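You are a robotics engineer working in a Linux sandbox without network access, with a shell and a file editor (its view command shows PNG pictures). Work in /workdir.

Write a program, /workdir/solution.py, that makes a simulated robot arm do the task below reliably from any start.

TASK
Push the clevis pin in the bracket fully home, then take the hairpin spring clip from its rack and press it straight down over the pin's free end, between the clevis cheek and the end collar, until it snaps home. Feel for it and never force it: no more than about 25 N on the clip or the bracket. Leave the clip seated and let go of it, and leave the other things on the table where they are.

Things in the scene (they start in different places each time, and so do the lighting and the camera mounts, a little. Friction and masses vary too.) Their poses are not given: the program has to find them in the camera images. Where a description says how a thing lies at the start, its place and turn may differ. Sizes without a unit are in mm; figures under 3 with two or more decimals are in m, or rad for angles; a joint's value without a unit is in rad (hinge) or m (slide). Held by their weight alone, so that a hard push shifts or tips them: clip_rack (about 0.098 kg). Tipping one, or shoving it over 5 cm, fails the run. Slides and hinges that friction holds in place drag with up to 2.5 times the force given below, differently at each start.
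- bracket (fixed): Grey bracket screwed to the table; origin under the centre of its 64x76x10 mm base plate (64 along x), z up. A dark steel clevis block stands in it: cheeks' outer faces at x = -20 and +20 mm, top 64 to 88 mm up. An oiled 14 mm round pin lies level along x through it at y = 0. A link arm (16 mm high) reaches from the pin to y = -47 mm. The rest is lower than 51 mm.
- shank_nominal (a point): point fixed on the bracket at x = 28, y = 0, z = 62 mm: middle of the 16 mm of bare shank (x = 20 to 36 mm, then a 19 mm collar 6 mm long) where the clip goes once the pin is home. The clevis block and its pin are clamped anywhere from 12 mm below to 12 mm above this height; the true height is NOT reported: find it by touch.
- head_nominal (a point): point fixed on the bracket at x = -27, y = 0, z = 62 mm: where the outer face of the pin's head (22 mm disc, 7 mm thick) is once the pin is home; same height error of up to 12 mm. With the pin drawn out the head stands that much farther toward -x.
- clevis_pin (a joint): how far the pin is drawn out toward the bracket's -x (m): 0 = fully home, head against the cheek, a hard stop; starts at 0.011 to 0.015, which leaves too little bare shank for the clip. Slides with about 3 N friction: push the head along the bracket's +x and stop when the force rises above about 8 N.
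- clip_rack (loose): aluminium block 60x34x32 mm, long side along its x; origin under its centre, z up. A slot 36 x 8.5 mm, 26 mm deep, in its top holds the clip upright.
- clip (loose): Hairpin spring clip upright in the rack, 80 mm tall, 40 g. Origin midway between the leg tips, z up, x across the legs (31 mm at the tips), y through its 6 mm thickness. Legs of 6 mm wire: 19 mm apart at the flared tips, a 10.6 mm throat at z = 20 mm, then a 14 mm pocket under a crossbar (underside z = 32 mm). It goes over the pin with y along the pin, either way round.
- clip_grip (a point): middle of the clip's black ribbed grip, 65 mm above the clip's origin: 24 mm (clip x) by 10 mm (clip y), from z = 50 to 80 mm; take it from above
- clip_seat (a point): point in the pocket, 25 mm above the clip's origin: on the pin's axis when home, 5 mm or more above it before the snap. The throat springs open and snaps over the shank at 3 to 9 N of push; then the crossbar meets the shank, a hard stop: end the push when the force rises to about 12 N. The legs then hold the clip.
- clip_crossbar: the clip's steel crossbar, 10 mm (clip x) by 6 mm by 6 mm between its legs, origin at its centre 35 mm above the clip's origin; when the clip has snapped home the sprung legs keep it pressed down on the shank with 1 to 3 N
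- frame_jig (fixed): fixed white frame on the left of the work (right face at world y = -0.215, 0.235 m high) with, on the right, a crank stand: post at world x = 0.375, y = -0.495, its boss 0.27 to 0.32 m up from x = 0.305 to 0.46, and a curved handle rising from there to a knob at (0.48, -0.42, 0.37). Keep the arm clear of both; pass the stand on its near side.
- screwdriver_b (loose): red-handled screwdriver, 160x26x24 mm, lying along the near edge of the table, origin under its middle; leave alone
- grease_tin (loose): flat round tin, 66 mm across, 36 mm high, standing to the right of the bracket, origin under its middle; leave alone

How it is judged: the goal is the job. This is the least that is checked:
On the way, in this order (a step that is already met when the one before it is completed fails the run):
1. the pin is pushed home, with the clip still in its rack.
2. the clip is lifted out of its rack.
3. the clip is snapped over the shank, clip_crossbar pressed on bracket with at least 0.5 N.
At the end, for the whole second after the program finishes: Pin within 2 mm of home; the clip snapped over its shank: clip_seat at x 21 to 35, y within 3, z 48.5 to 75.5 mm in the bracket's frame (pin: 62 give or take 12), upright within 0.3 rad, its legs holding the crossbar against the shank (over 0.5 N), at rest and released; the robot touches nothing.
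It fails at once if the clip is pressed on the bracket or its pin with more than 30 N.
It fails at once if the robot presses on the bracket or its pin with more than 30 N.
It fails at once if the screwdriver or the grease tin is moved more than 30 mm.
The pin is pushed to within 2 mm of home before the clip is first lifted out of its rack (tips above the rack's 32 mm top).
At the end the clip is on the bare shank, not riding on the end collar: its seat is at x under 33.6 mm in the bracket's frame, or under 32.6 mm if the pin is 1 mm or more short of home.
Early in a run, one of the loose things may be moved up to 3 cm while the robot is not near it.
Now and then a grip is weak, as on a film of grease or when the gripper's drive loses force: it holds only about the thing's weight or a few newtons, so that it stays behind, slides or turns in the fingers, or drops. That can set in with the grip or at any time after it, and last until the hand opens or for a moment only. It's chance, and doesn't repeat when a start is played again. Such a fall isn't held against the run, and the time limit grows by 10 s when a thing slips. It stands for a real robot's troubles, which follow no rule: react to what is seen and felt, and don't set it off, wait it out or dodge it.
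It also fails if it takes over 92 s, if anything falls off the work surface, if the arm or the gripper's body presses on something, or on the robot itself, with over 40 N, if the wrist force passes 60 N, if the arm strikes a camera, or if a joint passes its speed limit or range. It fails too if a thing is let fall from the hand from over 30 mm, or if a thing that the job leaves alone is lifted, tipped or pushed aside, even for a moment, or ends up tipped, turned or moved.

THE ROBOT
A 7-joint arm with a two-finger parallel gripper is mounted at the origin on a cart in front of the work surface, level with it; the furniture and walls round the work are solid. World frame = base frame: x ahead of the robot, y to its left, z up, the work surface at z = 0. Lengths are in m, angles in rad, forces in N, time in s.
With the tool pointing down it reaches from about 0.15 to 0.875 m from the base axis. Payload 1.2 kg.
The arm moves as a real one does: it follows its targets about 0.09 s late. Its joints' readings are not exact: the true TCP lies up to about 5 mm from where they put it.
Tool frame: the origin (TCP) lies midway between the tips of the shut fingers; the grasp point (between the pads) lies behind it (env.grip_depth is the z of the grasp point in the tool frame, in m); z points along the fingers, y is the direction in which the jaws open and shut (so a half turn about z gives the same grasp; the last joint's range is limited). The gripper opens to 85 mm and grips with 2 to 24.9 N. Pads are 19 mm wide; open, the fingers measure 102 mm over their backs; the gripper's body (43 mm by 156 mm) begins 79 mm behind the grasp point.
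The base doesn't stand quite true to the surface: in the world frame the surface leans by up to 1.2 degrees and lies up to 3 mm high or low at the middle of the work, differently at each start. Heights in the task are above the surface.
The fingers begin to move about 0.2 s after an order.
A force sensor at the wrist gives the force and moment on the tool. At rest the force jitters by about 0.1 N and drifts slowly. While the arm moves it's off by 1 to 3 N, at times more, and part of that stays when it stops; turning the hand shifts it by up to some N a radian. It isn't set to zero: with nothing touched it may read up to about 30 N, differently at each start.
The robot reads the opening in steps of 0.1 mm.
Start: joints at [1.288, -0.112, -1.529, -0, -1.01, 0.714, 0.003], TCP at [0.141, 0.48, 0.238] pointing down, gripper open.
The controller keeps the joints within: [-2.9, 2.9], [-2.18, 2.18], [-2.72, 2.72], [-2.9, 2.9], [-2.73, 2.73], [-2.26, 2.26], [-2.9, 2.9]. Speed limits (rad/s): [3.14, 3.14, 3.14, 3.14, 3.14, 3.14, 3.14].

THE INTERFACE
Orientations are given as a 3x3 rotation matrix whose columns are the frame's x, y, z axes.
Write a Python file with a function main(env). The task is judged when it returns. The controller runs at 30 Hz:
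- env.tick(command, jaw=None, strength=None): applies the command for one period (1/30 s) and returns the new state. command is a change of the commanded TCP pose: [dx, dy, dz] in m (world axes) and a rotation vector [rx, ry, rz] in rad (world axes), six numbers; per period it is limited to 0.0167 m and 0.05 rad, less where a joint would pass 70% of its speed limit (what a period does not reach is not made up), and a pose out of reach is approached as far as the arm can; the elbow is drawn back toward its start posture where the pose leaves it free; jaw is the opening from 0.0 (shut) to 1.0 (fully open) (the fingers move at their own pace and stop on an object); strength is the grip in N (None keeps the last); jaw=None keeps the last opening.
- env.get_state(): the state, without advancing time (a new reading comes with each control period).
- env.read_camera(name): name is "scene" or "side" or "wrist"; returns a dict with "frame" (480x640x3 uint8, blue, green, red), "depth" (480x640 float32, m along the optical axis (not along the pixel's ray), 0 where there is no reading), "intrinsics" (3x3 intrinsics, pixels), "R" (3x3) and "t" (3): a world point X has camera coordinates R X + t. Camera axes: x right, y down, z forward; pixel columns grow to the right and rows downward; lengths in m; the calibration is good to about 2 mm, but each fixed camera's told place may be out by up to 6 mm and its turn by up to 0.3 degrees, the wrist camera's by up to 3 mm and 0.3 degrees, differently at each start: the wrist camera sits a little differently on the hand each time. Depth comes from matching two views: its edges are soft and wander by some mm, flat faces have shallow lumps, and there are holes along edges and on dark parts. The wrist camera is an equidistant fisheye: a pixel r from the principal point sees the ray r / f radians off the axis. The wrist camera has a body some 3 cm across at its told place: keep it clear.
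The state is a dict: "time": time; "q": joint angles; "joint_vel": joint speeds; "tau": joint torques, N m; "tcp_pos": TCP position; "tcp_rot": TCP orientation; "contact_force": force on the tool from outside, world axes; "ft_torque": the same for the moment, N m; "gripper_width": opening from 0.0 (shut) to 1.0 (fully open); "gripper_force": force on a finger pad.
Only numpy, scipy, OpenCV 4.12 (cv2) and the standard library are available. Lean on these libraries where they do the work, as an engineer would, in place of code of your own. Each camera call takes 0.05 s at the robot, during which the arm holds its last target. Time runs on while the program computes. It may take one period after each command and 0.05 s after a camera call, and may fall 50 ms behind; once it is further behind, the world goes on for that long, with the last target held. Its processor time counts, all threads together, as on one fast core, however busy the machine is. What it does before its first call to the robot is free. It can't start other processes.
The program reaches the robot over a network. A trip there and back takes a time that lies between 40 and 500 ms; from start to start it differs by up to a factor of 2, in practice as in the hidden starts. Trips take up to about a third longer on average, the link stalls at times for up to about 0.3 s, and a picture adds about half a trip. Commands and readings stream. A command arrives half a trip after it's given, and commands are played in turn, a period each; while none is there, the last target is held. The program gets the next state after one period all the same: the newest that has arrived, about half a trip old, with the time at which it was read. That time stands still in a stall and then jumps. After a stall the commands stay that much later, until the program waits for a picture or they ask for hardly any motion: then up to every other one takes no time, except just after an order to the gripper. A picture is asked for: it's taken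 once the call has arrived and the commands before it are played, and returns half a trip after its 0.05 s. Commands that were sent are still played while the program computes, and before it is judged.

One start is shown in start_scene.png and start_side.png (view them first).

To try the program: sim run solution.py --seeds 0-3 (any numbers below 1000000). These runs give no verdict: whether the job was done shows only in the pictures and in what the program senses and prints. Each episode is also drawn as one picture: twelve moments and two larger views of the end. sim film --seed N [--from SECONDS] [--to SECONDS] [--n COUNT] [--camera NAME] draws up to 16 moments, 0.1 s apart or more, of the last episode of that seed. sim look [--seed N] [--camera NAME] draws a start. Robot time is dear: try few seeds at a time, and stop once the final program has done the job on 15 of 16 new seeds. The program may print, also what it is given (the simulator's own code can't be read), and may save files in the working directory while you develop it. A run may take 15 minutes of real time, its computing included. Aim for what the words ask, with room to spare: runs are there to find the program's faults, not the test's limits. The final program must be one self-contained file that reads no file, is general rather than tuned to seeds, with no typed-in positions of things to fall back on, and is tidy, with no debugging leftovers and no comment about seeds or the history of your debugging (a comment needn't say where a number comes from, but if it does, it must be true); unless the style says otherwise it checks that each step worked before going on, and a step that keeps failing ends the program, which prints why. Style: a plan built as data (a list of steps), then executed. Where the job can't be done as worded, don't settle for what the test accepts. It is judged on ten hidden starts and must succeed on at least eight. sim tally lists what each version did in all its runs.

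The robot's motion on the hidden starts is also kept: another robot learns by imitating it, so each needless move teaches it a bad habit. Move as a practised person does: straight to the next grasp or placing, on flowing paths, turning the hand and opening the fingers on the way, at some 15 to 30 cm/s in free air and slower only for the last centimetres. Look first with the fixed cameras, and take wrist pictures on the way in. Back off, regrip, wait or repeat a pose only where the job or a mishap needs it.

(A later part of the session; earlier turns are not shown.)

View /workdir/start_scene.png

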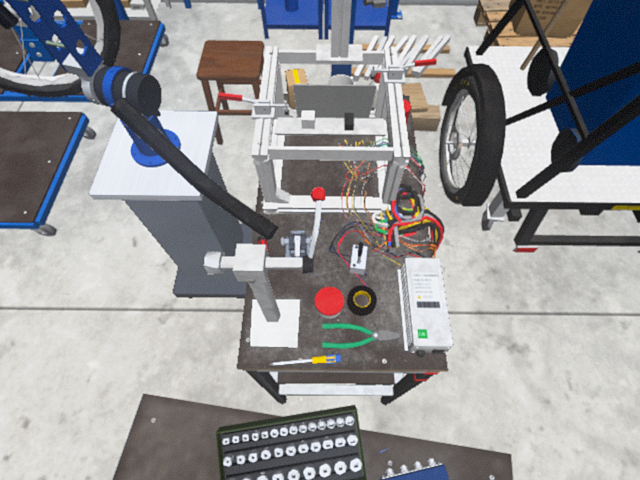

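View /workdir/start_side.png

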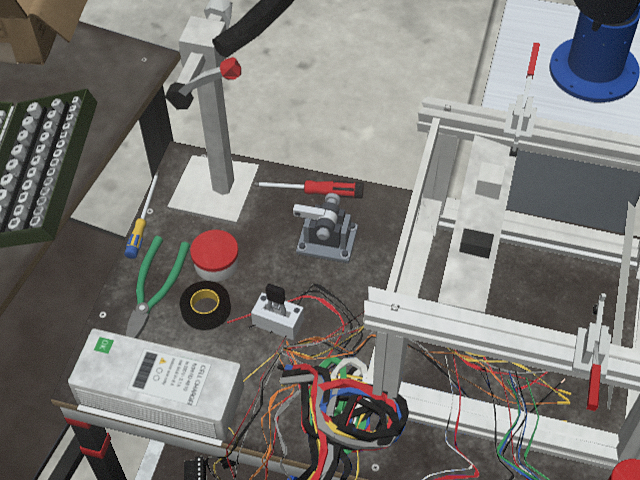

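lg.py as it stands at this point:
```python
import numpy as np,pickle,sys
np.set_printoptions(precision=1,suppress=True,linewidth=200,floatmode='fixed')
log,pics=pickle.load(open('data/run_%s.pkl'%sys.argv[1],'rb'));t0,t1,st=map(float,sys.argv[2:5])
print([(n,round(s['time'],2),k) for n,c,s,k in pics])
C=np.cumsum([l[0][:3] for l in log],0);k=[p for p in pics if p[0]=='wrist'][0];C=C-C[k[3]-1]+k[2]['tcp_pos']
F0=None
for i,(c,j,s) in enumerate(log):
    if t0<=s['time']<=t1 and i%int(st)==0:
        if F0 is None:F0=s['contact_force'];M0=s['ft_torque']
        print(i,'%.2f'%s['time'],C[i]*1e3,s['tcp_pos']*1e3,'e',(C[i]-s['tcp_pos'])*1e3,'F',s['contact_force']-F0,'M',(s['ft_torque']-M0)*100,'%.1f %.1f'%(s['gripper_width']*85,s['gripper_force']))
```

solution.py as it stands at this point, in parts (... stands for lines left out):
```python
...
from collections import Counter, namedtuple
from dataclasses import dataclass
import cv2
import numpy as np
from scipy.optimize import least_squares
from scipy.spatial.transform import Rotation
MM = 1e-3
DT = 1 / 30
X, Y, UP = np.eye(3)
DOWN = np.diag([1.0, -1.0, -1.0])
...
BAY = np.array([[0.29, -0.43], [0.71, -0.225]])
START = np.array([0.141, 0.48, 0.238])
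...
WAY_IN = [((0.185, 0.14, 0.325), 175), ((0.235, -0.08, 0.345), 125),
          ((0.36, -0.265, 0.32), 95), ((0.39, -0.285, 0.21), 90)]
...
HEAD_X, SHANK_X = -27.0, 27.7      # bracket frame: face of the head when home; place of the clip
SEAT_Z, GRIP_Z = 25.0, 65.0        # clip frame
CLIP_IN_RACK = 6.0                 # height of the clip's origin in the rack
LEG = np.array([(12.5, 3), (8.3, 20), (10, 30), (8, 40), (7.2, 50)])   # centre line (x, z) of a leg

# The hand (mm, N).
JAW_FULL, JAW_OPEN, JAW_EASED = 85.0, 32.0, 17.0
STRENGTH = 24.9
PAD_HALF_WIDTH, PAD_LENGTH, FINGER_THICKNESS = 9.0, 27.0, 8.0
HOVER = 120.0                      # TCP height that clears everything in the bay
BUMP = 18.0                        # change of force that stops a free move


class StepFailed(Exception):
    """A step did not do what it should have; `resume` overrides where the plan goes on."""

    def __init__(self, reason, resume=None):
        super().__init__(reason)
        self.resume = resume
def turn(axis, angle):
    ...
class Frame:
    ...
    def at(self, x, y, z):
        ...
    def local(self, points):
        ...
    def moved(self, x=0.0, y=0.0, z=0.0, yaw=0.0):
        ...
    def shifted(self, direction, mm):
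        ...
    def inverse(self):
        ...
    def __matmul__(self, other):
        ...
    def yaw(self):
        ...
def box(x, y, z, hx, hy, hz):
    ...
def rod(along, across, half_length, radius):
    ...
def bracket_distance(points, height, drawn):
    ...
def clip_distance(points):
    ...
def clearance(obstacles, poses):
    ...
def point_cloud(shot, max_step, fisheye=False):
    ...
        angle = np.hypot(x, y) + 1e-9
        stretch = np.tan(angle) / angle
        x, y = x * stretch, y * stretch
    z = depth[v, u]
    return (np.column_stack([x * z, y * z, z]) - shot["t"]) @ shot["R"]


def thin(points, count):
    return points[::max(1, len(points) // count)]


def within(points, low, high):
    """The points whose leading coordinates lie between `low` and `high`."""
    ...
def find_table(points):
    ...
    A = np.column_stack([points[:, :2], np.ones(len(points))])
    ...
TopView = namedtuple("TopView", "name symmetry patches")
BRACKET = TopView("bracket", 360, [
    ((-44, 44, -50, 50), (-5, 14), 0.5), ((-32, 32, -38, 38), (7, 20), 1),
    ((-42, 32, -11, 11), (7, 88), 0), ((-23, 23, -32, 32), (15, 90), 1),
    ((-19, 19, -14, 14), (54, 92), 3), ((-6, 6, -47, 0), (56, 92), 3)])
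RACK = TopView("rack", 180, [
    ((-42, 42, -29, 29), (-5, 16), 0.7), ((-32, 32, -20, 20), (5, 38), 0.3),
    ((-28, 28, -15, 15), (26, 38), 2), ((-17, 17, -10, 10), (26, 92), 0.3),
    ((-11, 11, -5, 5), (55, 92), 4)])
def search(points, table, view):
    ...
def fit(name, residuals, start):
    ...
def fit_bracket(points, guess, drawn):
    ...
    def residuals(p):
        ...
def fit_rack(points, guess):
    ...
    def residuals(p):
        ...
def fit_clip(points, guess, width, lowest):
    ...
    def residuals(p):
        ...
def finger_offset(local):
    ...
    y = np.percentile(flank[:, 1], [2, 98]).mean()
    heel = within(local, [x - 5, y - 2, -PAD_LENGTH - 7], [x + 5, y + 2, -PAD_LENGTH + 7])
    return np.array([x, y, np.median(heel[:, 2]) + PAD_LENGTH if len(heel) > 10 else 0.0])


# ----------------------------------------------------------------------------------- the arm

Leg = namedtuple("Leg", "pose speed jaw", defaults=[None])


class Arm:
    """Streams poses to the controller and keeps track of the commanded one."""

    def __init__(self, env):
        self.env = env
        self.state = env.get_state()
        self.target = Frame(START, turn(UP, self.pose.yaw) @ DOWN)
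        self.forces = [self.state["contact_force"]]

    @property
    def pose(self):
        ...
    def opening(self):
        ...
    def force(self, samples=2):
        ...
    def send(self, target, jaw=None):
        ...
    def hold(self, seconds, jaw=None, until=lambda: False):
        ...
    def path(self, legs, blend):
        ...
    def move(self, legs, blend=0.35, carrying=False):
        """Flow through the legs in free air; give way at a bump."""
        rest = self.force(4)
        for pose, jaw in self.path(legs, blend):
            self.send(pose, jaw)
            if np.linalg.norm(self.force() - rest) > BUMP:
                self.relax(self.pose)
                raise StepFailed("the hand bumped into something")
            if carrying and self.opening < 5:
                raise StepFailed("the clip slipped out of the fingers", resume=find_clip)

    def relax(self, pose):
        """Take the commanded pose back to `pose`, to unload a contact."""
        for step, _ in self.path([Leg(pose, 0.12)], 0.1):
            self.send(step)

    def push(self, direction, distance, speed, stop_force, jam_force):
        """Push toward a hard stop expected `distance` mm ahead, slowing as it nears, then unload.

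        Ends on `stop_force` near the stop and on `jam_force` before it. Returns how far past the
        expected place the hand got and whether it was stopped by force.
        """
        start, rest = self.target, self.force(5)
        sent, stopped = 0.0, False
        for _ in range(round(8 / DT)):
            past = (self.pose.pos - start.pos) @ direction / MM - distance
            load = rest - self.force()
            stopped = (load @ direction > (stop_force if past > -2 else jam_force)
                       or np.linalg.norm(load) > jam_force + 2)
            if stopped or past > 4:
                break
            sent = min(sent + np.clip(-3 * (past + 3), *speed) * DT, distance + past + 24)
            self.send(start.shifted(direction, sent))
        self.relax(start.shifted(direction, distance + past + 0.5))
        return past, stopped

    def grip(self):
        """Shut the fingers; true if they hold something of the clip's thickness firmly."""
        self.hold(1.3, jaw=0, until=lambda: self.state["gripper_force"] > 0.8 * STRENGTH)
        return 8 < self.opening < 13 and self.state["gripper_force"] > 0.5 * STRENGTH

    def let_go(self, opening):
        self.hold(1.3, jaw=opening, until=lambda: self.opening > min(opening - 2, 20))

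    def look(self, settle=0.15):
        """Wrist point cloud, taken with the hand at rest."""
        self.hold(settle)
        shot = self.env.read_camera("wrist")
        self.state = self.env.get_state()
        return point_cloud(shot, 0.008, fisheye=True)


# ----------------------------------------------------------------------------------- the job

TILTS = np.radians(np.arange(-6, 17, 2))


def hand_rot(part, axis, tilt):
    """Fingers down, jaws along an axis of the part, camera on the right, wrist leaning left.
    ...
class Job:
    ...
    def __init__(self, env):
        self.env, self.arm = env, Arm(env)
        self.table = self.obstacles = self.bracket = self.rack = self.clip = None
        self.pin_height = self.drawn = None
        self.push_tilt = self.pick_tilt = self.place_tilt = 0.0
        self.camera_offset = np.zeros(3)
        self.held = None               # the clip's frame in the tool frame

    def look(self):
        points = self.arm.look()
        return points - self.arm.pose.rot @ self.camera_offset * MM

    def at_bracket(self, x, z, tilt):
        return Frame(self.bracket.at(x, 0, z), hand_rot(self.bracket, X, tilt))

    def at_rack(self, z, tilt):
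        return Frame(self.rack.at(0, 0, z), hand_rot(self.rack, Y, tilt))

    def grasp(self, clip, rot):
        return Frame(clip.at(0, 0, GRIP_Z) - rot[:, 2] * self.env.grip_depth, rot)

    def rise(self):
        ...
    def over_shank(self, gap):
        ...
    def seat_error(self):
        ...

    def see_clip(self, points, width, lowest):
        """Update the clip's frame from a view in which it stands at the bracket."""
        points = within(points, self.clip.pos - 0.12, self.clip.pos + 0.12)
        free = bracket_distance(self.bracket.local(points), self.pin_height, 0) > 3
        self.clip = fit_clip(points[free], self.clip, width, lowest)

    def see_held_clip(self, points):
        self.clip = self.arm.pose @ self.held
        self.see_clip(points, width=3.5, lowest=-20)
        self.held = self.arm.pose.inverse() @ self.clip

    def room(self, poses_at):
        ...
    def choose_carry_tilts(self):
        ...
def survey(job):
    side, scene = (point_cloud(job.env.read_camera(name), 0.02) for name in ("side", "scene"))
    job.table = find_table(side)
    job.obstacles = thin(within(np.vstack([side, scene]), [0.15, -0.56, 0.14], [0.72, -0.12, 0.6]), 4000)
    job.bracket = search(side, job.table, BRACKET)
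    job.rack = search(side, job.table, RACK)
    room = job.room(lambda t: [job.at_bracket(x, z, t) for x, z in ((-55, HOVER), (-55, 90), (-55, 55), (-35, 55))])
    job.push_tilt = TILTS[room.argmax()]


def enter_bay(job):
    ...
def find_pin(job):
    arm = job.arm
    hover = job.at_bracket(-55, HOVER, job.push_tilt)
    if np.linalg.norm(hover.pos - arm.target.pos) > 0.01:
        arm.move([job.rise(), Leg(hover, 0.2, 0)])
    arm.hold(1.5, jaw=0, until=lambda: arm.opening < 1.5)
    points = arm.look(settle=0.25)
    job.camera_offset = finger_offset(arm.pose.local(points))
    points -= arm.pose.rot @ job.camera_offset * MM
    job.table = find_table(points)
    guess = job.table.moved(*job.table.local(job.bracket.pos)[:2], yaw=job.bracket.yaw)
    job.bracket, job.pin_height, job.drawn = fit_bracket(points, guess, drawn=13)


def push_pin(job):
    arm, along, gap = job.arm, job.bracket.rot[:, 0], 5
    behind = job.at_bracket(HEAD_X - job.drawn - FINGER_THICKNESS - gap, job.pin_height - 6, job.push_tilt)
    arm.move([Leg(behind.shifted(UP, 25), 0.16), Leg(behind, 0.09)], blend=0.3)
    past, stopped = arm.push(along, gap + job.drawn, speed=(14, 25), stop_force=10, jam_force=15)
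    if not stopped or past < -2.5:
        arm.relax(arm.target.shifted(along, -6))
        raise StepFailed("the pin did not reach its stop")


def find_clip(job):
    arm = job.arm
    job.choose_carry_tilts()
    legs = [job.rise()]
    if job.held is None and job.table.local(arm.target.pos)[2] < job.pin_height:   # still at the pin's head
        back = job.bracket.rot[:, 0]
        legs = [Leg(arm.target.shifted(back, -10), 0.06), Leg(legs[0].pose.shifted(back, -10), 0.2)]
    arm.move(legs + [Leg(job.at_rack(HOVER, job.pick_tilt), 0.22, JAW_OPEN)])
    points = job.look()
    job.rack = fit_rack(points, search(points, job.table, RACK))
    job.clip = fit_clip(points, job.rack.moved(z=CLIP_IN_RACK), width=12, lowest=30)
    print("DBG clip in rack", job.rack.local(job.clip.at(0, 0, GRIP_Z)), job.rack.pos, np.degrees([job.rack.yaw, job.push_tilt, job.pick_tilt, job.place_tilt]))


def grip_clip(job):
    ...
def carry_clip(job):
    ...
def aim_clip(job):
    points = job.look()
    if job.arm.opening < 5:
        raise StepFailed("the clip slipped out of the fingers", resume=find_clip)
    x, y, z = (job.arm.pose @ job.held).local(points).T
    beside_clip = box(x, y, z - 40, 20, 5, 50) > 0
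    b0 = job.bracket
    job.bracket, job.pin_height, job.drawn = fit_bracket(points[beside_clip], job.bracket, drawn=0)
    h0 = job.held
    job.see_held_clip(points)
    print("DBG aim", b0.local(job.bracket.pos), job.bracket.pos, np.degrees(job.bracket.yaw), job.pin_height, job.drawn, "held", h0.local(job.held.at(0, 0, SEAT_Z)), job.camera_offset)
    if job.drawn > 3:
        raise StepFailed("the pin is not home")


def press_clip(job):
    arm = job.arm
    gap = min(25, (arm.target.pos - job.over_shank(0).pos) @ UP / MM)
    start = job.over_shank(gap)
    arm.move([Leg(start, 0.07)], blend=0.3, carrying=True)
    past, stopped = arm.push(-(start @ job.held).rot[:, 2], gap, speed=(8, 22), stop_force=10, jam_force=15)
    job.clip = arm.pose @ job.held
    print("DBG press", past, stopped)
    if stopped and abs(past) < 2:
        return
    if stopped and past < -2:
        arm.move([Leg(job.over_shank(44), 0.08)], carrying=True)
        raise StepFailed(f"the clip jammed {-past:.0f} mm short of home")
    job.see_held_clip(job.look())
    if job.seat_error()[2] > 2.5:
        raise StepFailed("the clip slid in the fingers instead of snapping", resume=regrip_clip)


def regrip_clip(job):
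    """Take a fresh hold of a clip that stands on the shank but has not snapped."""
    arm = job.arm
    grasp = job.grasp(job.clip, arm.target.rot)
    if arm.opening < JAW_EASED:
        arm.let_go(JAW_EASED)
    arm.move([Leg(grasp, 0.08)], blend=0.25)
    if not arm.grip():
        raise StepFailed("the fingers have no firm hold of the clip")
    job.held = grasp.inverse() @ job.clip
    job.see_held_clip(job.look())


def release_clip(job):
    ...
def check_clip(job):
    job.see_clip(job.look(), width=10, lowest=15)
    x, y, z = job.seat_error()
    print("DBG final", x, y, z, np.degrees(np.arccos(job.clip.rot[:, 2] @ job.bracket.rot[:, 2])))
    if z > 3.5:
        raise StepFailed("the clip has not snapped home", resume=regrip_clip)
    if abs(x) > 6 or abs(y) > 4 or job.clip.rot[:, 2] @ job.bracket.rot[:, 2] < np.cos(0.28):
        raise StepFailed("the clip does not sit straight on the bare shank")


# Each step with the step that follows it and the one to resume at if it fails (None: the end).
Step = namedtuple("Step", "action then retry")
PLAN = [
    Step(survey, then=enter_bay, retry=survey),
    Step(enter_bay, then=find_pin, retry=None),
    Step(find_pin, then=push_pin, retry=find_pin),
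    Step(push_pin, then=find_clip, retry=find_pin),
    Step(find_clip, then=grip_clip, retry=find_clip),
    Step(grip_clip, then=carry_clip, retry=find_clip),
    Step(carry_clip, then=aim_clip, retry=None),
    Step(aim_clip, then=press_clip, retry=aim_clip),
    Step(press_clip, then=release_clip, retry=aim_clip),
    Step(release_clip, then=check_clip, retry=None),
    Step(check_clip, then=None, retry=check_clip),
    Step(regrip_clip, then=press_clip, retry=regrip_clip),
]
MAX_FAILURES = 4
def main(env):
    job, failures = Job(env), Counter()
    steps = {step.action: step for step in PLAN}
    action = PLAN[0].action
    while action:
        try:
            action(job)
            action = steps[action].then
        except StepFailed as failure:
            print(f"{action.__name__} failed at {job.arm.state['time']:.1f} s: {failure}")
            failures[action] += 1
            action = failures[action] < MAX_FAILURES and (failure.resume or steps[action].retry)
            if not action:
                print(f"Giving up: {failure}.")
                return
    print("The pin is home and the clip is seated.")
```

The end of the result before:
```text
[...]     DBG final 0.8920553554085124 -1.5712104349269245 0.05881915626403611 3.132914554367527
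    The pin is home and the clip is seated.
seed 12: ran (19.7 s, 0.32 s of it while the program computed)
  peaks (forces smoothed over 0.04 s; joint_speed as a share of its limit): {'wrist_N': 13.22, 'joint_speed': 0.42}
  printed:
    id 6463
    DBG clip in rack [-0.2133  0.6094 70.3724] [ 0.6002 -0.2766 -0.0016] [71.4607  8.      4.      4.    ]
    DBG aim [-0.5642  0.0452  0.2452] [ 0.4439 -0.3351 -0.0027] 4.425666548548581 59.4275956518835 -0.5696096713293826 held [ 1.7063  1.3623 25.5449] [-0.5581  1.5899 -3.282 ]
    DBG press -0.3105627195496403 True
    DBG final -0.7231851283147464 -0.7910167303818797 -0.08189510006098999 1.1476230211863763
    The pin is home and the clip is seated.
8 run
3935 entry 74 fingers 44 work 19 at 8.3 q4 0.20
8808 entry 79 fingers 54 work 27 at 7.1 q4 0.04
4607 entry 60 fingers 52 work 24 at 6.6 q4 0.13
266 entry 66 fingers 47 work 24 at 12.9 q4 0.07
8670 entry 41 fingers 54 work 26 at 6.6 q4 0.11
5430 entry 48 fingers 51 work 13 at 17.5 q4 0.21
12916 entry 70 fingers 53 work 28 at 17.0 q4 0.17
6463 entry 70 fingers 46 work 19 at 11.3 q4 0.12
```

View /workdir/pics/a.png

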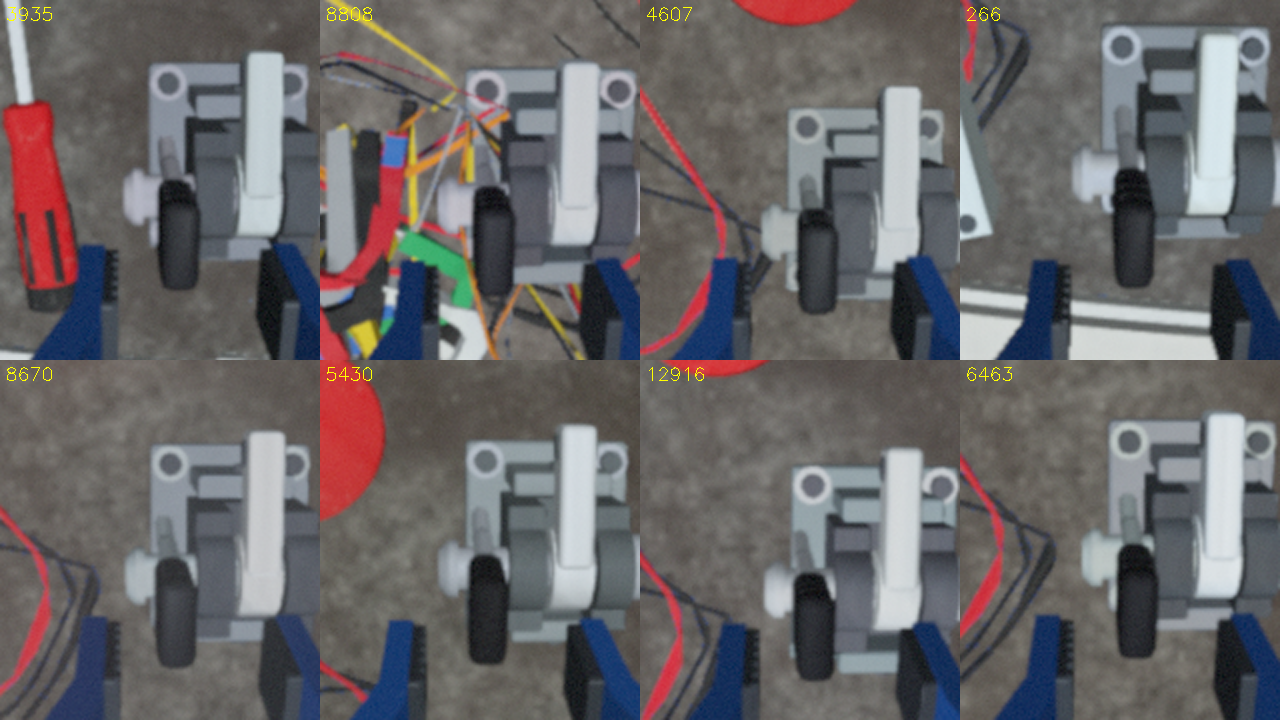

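```bash
cd /workdir; python3 - <<'E'
import pickle,numpy as np,glob
np.set_printoptions(precision=1,suppress=True,linewidth=200,floatmode='fixed')
for f in glob.glob('data/run_*'):
    log,pics=pickle.load(open(f,'rb'))
    T=np.array([s['tcp_rot'].T@(-c['R'].T@c['t']-s['tcp_pos']) for n,c,s,k in pics[2:]])*1e3
    print(f,T[0],*(T[1:]-T[0]))
E
python3 lg.py 266 13.2 17.8 3
```

```text
data/run_8483.pkl [ -72.6   14.2 -150.8] [-0.2  0.2 -0.8] [ 0.2  0.3 -0.2] [-0.0  0.1  0.1]
data/run_12916.pkl [ -72.6   14.2 -150.8] [ 2.6  1.6 -1.0] [-0.1  0.2 -0.6] [-0.2 -0.2  0.1]
data/run_3935.pkl [ -72.5   14.4 -150.8] [ 0.3  0.0 -0.5] [-0.5 -0.3 -0.6] [ 0.1 -0.1  0.1]
data/run_8670.pkl [ -72.7   14.3 -151.0] [ 2.1  1.4 -0.4] [ 0.0 -0.0 -0.0] [-0.1 -0.1  0.2]
data/run_2563.pkl [ -72.7   14.1 -150.9] [-0.5  0.6 -0.7] [-0.1  0.3 -0.7] [0.0 0.1 0.1] [0.1 0.1 0.2]
data/run_266.pkl [ -72.6   14.2 -150.9] [ 1.8  2.1 -0.7] [ 0.0  0.2 -0.4] [-0.1 -0.2  0.2]
data/run_631.pkl [ -72.7   14.3 -150.9] [0.6 0.2 0.1] [-0.4 -0.1 -0.4] [-0.0  0.0  0.1]
data/run_6463.pkl [ -72.7   14.2 -150.9] [ 3.0  1.0 -0.8] [-0.5 -0.2 -0.8] [0.2 0.0 0.2]
data/run_4607.pkl [ -72.6   14.3 -150.9] [ 0.1 -0.3 -0.4] [-0.9 -0.8 -0.2] [ 0.1 -0.0  0.2]
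data/run_8808.pkl [ -72.9   13.4 -150.6] [-0.9  0.2 -1.5] [2.2 1.6 0.1] [ 0.6  0.9 -0.1]
data/run_5430.pkl [ -73.4   13.7 -151.1] [ 1.1  0.7 -0.4] [-1.4 -0.3 -1.7] [1.6 0.8 0.3]
data/run_7777.pkl [ -72.5   14.1 -150.5] [-2.0 -1.0 -0.6] [-0.1 -0.1 -0.6] [ 0.1  0.1 -0.2]
data/run_19203.pkl [ -73.5   14.0 -151.6] [ 1.6  0.9 -0.6] [ 0.7  0.5 -0.1] [ 0.6 -0.0  1.0]
[('side', 0.23, 0), ('scene', 0.54, 0), ('wrist', 5.61, 139), ('wrist', 10.22, 266), ('wrist', 13.71, 357), ('wrist', 18.07, 475)]
351 13.22 [ 463.4 -290.3  131.4] [ 481.9 -286.9  145.8] e [-18.5  -3.4 -14.4] F [0.0 0.0 0.0] M [0.0 0.0 0.0] 9.9 24.9
354 13.32 [ 463.4 -290.3  131.4] [ 465.1 -294.1  142.3] e [ -1.7   3.8 -10.9] F [-1.1  0.3  1.4] M [-4.8  9.1  1.2] 9.9 24.9
357 13.82 [ 463.4 -290.3  131.4] [ 463.7 -290.8  132.5] e [-0.3  0.5 -1.1] F [0.4 0.2 0.9] M [-1.0 -0.6  0.5] 9.9 24.9
360 13.93 [ 463.2 -290.4  129.7] [ 463.0 -291.6  132.3] e [ 0.1  1.2 -2.6] F [ 0.2 -0.2  0.9] M [-4.4  1.1  0.5] 9.9 24.9
363 14.03 [ 462.5 -290.6  124.4] [ 463.2 -291.2  132.3] e [-0.7  0.6 -7.8] F [-0.1 -0.3  0.8] M [-4.6  1.6  0.2] 9.9 24.9
366 14.13 [ 461.6 -291.0  117.8] [ 463.0 -291.3  131.7] e [ -1.4   0.4 -13.9] F [-0.1 -0.3  1.0] M [-3.3 -0.3  1.0] 9.9 24.9
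369 14.23 [ 461.0 -291.2  113.5] [ 462.8 -291.1  128.3] e [ -1.8  -0.1 -14.7] F [ 0.6 -0.2  1.1] M [-0.3 -1.7  0.0] 9.9 24.9
372 14.34 [ 460.9 -291.2  112.6] [ 462.0 -290.7  121.1] e [-1.1 -0.5 -8.4] F [ 0.4 -0.1  1.3] M [-1.1 -1.3  0.3] 9.9 24.9
375 14.42 [ 460.9 -291.2  111.2] [ 461.3 -290.4  116.2] e [-0.4 -0.9 -5.0] F [ 0.3 -0.0  0.3] M [-1.9 -1.1  1.0] 9.9 24.9
378 14.54 [ 460.8 -291.2  109.0] [ 460.9 -290.2  112.4] e [-0.1 -1.0 -3.5] F [0.1 0.2 0.8] M [-1.5 -0.9  0.3] 9.9 24.9
381 14.62 [ 460.8 -291.2  106.8] [ 461.3 -290.5  112.3] e [-0.5 -0.7 -5.5] F [ 0.4 -0.1  0.9] M [-1.4 -0.9  0.7] 9.9 24.9
384 14.72 [ 460.8 -291.2  104.6] [ 461.4 -290.8  111.0] e [-0.6 -0.5 -6.5] F [ 0.4 -0.1  0.8] M [-1.6 -1.1  0.8] 9.9 24.9
387 14.84 [ 460.7 -291.3  102.4] [ 461.1 -290.9  108.2] e [-0.3 -0.4 -5.9] F [-0.1 -0.1  0.5] M [-0.7 -0.9  0.2] 9.9 24.9
390 14.94 [ 460.7 -291.3  100.2] [ 460.9 -291.0  106.0] e [-0.2 -0.3 -5.8] F [ 0.4 -0.1  0.8] M [-1.7 -2.1  0.1] 9.9 24.9
393 15.02 [ 460.7 -291.3   98.0] [ 460.8 -291.1  104.7] e [-0.1 -0.2 -6.7] F [ 0.1 -0.3  1.2] M [-1.2 -0.8  0.4] 9.9 24.9
396 15.13 [ 460.6 -291.3   95.8] [ 460.9 -291.4  102.3] e [-0.2  0.1 -6.5] F [ 0.4 -0.2  1.0] M [-6.8 -1.4  1.1] 9.9 24.9
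399 15.23 [ 460.6 -291.3   93.6] [ 460.9 -291.7  100.2] e [-0.3  0.5 -6.6] F [ 0.3 -0.6  1.1] M [-10.0  -2.4   0.7] 9.9 24.9
402 15.33 [ 460.6 -291.3   91.4] [ 461.0 -291.8   98.3] e [-0.4  0.5 -7.0] F [ 0.1 -0.2  2.3] M [-7.8  0.0 -0.0] 9.9 24.9
405 15.43 [ 460.5 -291.3   89.2] [ 461.2 -291.8   96.7] e [-0.6  0.5 -7.6] F [ 0.1 -0.0  4.2] M [1.7 0.6 0.5] 9.9 24.9
408 15.53 [ 460.5 -291.3   87.3] [ 461.3 -291.8   95.2] e [-0.8  0.5 -7.9] F [0.3 0.4 6.0] M [ 6.8 -0.6  0.1] 9.9 24.9
411 15.63 [ 460.5 -291.3   86.0] [ 461.2 -291.8   92.3] e [-0.7  0.5 -6.3] F [0.7 0.1 2.8] M [ 0.6 -4.5  0.2] 9.9 24.9
414 15.74 [ 460.5 -291.3   85.2] [ 459.4 -291.9   87.5] e [ 1.0  0.6 -2.3] F [ 0.3 -0.8  5.8] M [-10.9  -4.0   2.0] 9.9 24.9
417 15.83 [ 460.4 -291.3   84.4] [ 459.4 -292.0   87.6] e [ 1.1  0.7 -3.2] F [ 0.1 -0.5  5.5] M [-3.0  5.4  0.4] 9.9 24.9
420 15.93 [ 460.4 -291.3   83.6] [ 459.4 -292.0   87.5] e [ 1.0  0.7 -3.9] F [-0.2 -0.3  7.6] M [ 1.4 14.5  0.7] 9.9 24.9
423 16.03 [ 460.4 -291.3   82.8] [ 459.4 -292.0   87.4] e [ 1.0  0.7 -4.6] F [-0.6 -0.1  9.1] M [ 7.3 23.5  2.3] 9.9 24.9
426 16.14 [ 460.4 -291.3   82.0] [ 459.5 -292.0   87.4] e [ 0.9  0.7 -5.3] F [-1.1  0.2 10.5] M [13.7 27.5  1.6] 9.9 24.9
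429 16.24 [ 460.4 -291.3   81.2] [ 459.7 -292.0   87.3] e [ 0.7  0.7 -6.1] F [-1.3  0.0 12.1] M [17.9 36.1  2.1] 9.9 24.9
432 16.33 [ 460.5 -291.3   86.8] [ 459.9 -292.0   87.3] e [ 0.6  0.7 -0.5] F [-1.5  0.3 13.5] M [21.5 42.5  2.9] 9.9 24.9
435 16.44 [ 460.5 -291.3   87.3] [ 460.4 -292.0   87.2] e [0.1 0.7 0.1] F [-1.7  0.3 14.8] M [24.0 45.4  2.0] 9.9 24.9
438 16.53 [ 460.5 -291.3   87.3] [ 460.7 -292.0   87.2] e [-0.2  0.6  0.1] F [-1.8  0.3 15.0] M [23.2 44.6  2.5] 9.9 24.9
441 16.63 [ 460.5 -291.3   87.3] [ 460.7 -291.9   87.3] e [-0.2  0.6 -0.0] F [-0.4 -0.4 11.2] M [ 2.8 14.6  1.0] 9.9 24.9
444 16.73 [ 460.5 -291.3   87.3] [ 460.7 -291.9   87.3] e [-0.2  0.6 -0.0] F [ 0.0 -0.6 10.8] M [-2.3  7.3  0.8] 9.9 24.9
447 16.83 [ 460.5 -291.3   87.3] [ 461.0 -291.2   85.8] e [-0.5 -0.1  1.5] F [ 0.9 -1.3 -0.1] M [-9.1 -6.9 -0.1] 12.8 0.0
450 16.93 [ 460.5 -291.3   87.3] [ 460.3 -289.4   85.6] e [ 0.2 -1.9  1.7] F [-0.0  0.0  1.5] M [-1.7  2.0  1.4] 23.0 0.0
453 17.03 [ 460.5 -291.3   88.5] [ 460.8 -289.6   85.5] e [-0.3 -1.8  3.0] F [0.2 0.0 1.0] M [ 0.7 -1.9  0.5] 31.0 0.0
456 17.13 [ 460.6 -291.3   95.5] [ 460.8 -290.0   85.5] e [-0.2 -1.2  9.9] F [0.8 0.2 1.2] M [-2.0 -3.5 -0.3] 31.9 0.0
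459 17.24 [ 460.9 -291.2  108.3] [ 460.6 -290.4   85.6] e [ 0.3 -0.8 22.7] F [ 0.1 -0.5  1.5] M [-3.6 -1.8  0.6] 32.0 0.0
462 17.33 [ 461.1 -291.1  122.0] [ 459.7 -289.5   85.8] e [ 1.5 -1.6 36.2] F [ 0.2 -0.1  0.9] M [-2.3 -0.9  0.2] 32.0 0.0
465 17.44 [ 461.3 -291.1  131.9] [ 458.7 -289.4   93.1] e [ 2.6 -1.6 38.9] F [ 0.1 -0.4  0.8] M [-2.1 -0.6  0.1] 32.0 0.0
468 17.53 [ 461.3 -291.0  135.1] [ 460.0 -290.4  106.3] e [ 1.4 -0.7 28.8] F [ 0.0 -0.7  0.8] M [-0.8 -1.6  0.1] 32.0 0.0
471 17.60 [ 461.3 -291.0  135.3] [ 460.8 -291.0  116.7] e [ 0.6 -0.0 18.6] F [-0.4 -0.5  1.3] M [ 0.0 -2.0  0.8] 32.0 0.0
474 17.60 [ 461.3 -291.0  135.3] [ 460.8 -291.0  116.7] e [ 0.6 -0.0 18.6] F [-0.4 -0.5  1.3] M [ 0.0 -2.0  0.8] 32.0 0.0
```

```bash
cd /workdir; python3 - <<'E'
s=open('solution.py').read()
def rep(a,b):
    global s
    assert s.count(a)==1,(a,s.count(a)); s=s.replace(a,b)
def between(a,b,new):
    global s
    i=s.index(a);j=s.index(b,i);s=s[:i]+new+s[j:]
between('    def push(self','    def grip(self','''    def push(self, direction, distance, how):
        """Push toward a hard stop expected `distance` mm ahead, then take the load off.

        Returns how far past the expected place the hand got, and whether force stopped it.
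        """
        start, rest = self.target, self.force(5)
        sent = 0.0
        for _ in range(round(6 / DT)):
            past = (self.pose.pos - start.pos) @ direction / MM - distance
            load = rest - self.force()
            ahead = load @ direction
            if past > 4 or (past > -2 and ahead > how.stop_force) or np.linalg.norm(load) > JAM:
                break
            speed = how.slow if ahead > how.slow_force else np.clip(-3 * (past + 3), how.slow, how.fast)
            sent = min(sent + speed * DT, distance + past + how.lead)
            self.send(start.shifted(direction, sent))
        self.relax(start.shifted(direction, distance + past))
        return past, ahead > how.stop_force

''')
between('    def look(self, settle','# ----------------------------------------------------------------------------------- the job','\n')
s=s.replace("20))\n\n\n# ---","20))\n\n\n# ---")
rep('''Leg = namedtuple("Leg", "pose speed jaw", defaults=[None])
''','''Leg = namedtuple("Leg", "pose speed jaw", defaults=[None])

# A push slows (mm/s) near its stop or above `slow_force`. The arm gives like a spring, so
# leading the last reading by at most `lead` mm bounds the force however late the readings are.
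Push = namedtuple("Push", "fast slow slow_force stop_force lead")
PIN_PUSH = Push(fast=25, slow=13, slow_force=8.5, stop_force=10, lead=20)
CLIP_PUSH = Push(fast=19, slow=8, slow_force=2.5, stop_force=9, lead=10)
''')
rep('''BUMP = 18.0                        # change of force that stops a free move
''','''BUMP = 18.0                        # change of force that stops a free move
JAM = 15.0                         # force that stops a push wherever it is
''')
rep('''        self.camera_offset = np.zeros(3)
''','''        self.mount = None              # the tool frame in the wrist camera's frame
        self.camera_offset = np.zeros(3)
''')
between('    def look(self):','    def at_bracket','''    def look(self):
        """Wrist point cloud, and the hand's pose at the moment of the picture."""
        self.arm.hold(0.1)
        shot = self.env.read_camera("wrist")
        self.arm.state = self.env.get_state()
        hand = camera_frame(shot) @ self.mount
        return point_cloud(shot, 0.008, fisheye=True) - hand.rot @ self.camera_offset * MM, hand

''')
rep('''def thin(points''','''def camera_frame(shot):
    return Frame(shot["t"], shot["R"]).inverse()


def thin(points''')
between('    def see_held_clip','    def room','''    def see_held_clip(self, points, hand):
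        self.clip = hand @ self.held
        self.see_clip(points, width=4, lowest=-20)
        self.held = hand.inverse() @ self.clip

''')
rep('''    job.table = find_table(side)
''','''    job.mount = camera_frame(job.env.read_camera("wrist")).inverse() @ job.arm.pose
    job.table = find_table(side)
''')
rep('''    points = arm.look(settle=0.25)
    job.camera_offset = finger_offset(arm.pose.local(points))
    points -= arm.pose.rot @ job.camera_offset * MM
''','''    points, hand = job.look()
    offset = finger_offset(hand.local(points))
    job.camera_offset += offset
    points -= hand.rot @ offset * MM
''')
rep("speed=(14, 25), stop_force=10, jam_force=15","PIN_PUSH")
rep("speed=(8, 22), stop_force=10, jam_force=15","CLIP_PUSH")
rep('''    points = job.look()
    job.rack =''','''    points, _ = job.look()
    job.rack =''')
rep('''    points = job.look()
    if job.arm.opening < 5:
        raise StepFailed("the clip slipped out of the fingers", resume=find_clip)
    x, y, z = (job.arm.pose @ job.held)''','''    points, hand = job.look()
    job.arm.check_held()
    x, y, z = (hand @ job.held)''')
rep("job.see_held_clip(points)\n","job.see_held_clip(points, hand)\n")
rep('''            if carrying and self.opening < 5:
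                raise StepFailed("the clip slipped out of the fingers", resume=find_clip)
''','''            if carrying:
                self.check_held()

    def check_held(self):
        if self.opening < 5:
            raise StepFailed("the clip slipped out of the fingers", resume=seek_lost_clip)
''')
between('    if stopped and abs(past) < 2:','def regrip_clip','''    if stopped and abs(past) < 1.5:
        return
    seen = job.look()
    arm.check_held()
    job.see_held_clip(*seen)
    short = job.seat_error()[2]
    print("DBG short", job.seat_error())
    if short < 3:
        return
    if not stopped and short < 16:
        raise StepFailed("the clip slid in the fingers instead of snapping", resume=regrip_clip)
    arm.move([Leg(job.over_shank(44), 0.08)], carrying=True)
    raise StepFailed(f"the clip stuck {short:.0f} mm short of home")


def seek_lost_clip(job):
    """A clip lost over the shank may have landed astride it; if not, look for it in the rack."""
    arm = job.arm
    if np.linalg.norm((arm.pose.pos - job.over_shank(0).pos)[:2]) > 0.02:
        return find_clip
    arm.move([Leg(job.over_shank(60), 0.12, JAW_OPEN)])
    job.clip = job.over_shank(10) @ job.held
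    job.see_clip(job.look()[0], width=12, lowest=15)
    if np.linalg.norm(job.seat_error()[:2]) > 8:
        raise StepFailed("the clip is not astride the shank")
    return regrip_clip


''')
rep("job.see_held_clip(job.look())","job.see_held_clip(*job.look())")
rep("job.see_clip(job.look(), width=10","job.see_clip(job.look()[0], width=10")
rep('''    Step(regrip_clip, then''','''    Step(seek_lost_clip, then=None, retry=find_clip),
    Step(regrip_clip, then''')
rep('''            action(job)
            action = steps[action].then''','''            action = action(job) or steps[action].then''')
open('solution.py','w').write(s)
E
cat > inj_tail.py <<'E'

_m2=main
def main(env):
    import sys
    k=int(abs(env.get_state()['contact_force'][0])*1000); mode=MODES[k]; print('mode',mode)
    class Inj:
        grip_depth=env.grip_depth; n=0; done=False; jaw=None
        def get_state(s): return env.get_state()
        def read_camera(s,n): return env.read_camera(n)
        def tick(s,c,jaw=None,strength=None):
            f=sys._getframe();names=set()
            while f: names.add(f.f_code.co_name);f=f.f_back
            if jaw is not None: s.jaw=jaw
            stage,t0,dur,kind=mode
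            if not s.done and (s.n or stage in names):
                s.n+=1
                if s.jaw>0.15 or s.n>t0+dur: s.done=True
                elif s.n>t0:
                    if kind=='weak': strength=2
                    else: return env.tick(c,jaw=kind/85,strength=strength)
            return env.tick(c,jaw=s.jaw,strength=strength)
    _m2(Inj())
E
cat > inj.sh <<'E'
(cat solution.py rec_tail.py inj_tail.py; echo "MODES=$2") > dev.py; sim run dev.py --seeds $1
E
sh inj.sh 6,7,9,11 "{8808:('press_clip',0,999,'weak'),4607:('carry_clip',0,22,11.),8670:('press_clip',22,999,10.6),12916:('press_clip',8,8,11.)}"
```

```text
seed 6: ran (21.0 s, 0.51 s of it while the program computed)
  peaks (forces smoothed over 0.04 s; joint_speed as a share of its limit): {'wrist_N': 13.64, 'joint_speed': 0.42}
  printed:
    mode ('press_clip', 0, 999, 'weak')
    id 8808
    DBG clip in rack [ 0.2402  0.1949 70.657 ] [ 0.4859 -0.2935 -0.0011] [109.6886   2.       0.       0.    ]
    DBG aim [-1.2731 -0.7415  0.2977] [ 0.5831 -0.3073 -0.0026] 4.673744535065344 53.01566925875028 -0.28600449087823304 held [-0.2318  0.9373 24.4928] [ 0.6137 -0.2683 -2.6944]
    DBG press 5.49184552935316 False
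    DBG short [ 1.4245 -1.0648  0.045 ]
    DBG final -3.1714850871543945 -0.7286549790279694 0.08533939523817935 3.1722864192494313
    The pin is home and the clip is seated.
seed 7: ran (25.01 s, 0.52 s of it while the program computed)
  peaks (forces smoothed over 0.04 s; joint_speed as a share of its limit): {'wrist_N': 12.98, 'joint_speed': 0.42}
  printed:
    mode ('carry_clip', 0, 22, 11.0)
    id 4607
    DBG clip in rack [ 0.282   0.7481 70.9002] [ 0.6084 -0.3251 -0.0021] [110.7957   8.       8.       8.    ]
    carry_clip failed at 13.6 s: the clip slipped out of the fingers
    DBG clip in rack [ 2.0985  2.5803 70.7638] [ 0.6054 -0.3256 -0.002 ] [112.3332   8.       8.       8.    ]
    DBG aim [-1.5656 -0.5296  0.3923] [ 0.4593 -0.34   -0.0032] 4.153504573281351 72.70754084949884 0.8433317786658047 held [-0.1427  0.9447 25.0649] [ 0.7371  1.7667 -1.2322]
    DBG press 1.905633993497542 True
    DBG short [ 2.1367 -1.1004  0.0406]
    DBG final 0.3678559521567628 -1.3337969672248466 0.04639414800863051 2.086602411288404
    The pin is home and the clip is seated.
seed 9: ran (23.62 s, 0.42 s of it while the program computed)
  peaks (forces smoothed over 0.04 s; joint_speed as a share of its limit): {'wrist_N': 13.01, 'joint_speed': 0.42}
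  printed:
    mode ('press_clip', 22, 999, 10.6)
    id 8670
    DBG clip in rack [-0.6889  0.3912 70.6397] [ 0.5718 -0.3067 -0.0058] [99.041  4.     6.     6.   ]
    DBG aim [-1.4647 -0.7455  0.4766] [ 0.4401 -0.3326 -0.0032] -3.5909240144741683 69.30696009369346 -1.7347432674533438 held [ 1.3147  0.8953 24.6888] [ 0.525  -0.2453 -1.9229]
    DBG press 4.178655080620501 False
    DBG short [ 0.2985 -0.1828 11.4534]
    press_clip failed at 17.1 s: the clip slid in the fingers instead of snapping
    DBG press 0.6320756360502351 True
    DBG final 0.7692313740563321 -1.0603976137385476 -0.04429868799381609 5.278568470459194
    The pin is home and the clip is seated.
seed 11: ran (30.32 s, 0.84 s of it while the program computed)
  peaks (forces smoothed over 0.04 s; joint_speed as a share of its limit): {'wrist_N': 18.39, 'joint_speed': 0.42}
  printed:
    mode ('press_clip', 8, 8, 11.0)
    id 12916
    DBG clip in rack [-1.3801  0.0604 70.6748] [ 0.5752 -0.3402 -0.0062] [79.9353 10.      8.      8.    ]
    DBG aim [-1.2917 -0.255   0.9329] [ 0.4397 -0.3435 -0.0066] -0.730471232594563 51.00173719244532 -0.3413997753382908 held [ 0.7909  0.9779 24.5534] [ 2.7428  0.1584 -0.0898]
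    DBG press -12.952295321953768 True
    DBG short [ 0.1315 -2.3249  6.0508]
    press_clip failed at 18.2 s: the hand bumped into something
    DBG aim [0.1596 0.0675 0.1652] [ 0.4399 -0.3434 -0.0064] -0.6747218495041718 50.95826467154905 0.8731361968465744 held [-0.8041  2.7032 33.0361] [ 2.7428  0.1584 -0.0898]
    DBG press -13.606411133552685 True
    DBG short [ 3.5249 -1.7531 32.9229]
    press_clip failed at 21.5 s: the hand bumped into something
    aim_clip failed at 22.0 s: what is seen does not fit the clip
    DBG aim [-0.1852  0.0943  0.0757] [ 0.44   -0.3435 -0.0065] -0.756599676726729 51.138001152157834 1.2175847063550922 held [0.2773 2.6086 6.2741] [ 2.7428  0.1584 -0.0898]
    DBG press -13.543207577674163 True
    DBG short [ 3.41   -2.3994 30.1613]
    press_clip failed at 25.2 s: the hand bumped into something
    aim_clip failed at 25.7 s: what is seen does not fit the clip
    DBG aim [ 0.1631 -0.0297 -0.0172] [ 0.4402 -0.3434 -0.0065] -0.9967216611156574 51.01242202720597 1.0400323082646816 held [1.0771 2.2986 8.9982] [ 2.7428  0.1584 -0.0898]
    DBG press -13.524282253522864 True
    DBG short [ 3.0523  4.2685 29.6779]
    press_clip failed at 28.8 s: the hand bumped into something
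    Giving up: the hand bumped into something.
seed 6 drawn, picture: /workdir/pics/film_37_6.png
seed 7 drawn, picture: /workdir/pics/film_37_7.png
seed 9 drawn, picture: /workdir/pics/film_37_9.png
seed 11 drawn, picture: /workdir/pics/film_37_11.png
4 run
```

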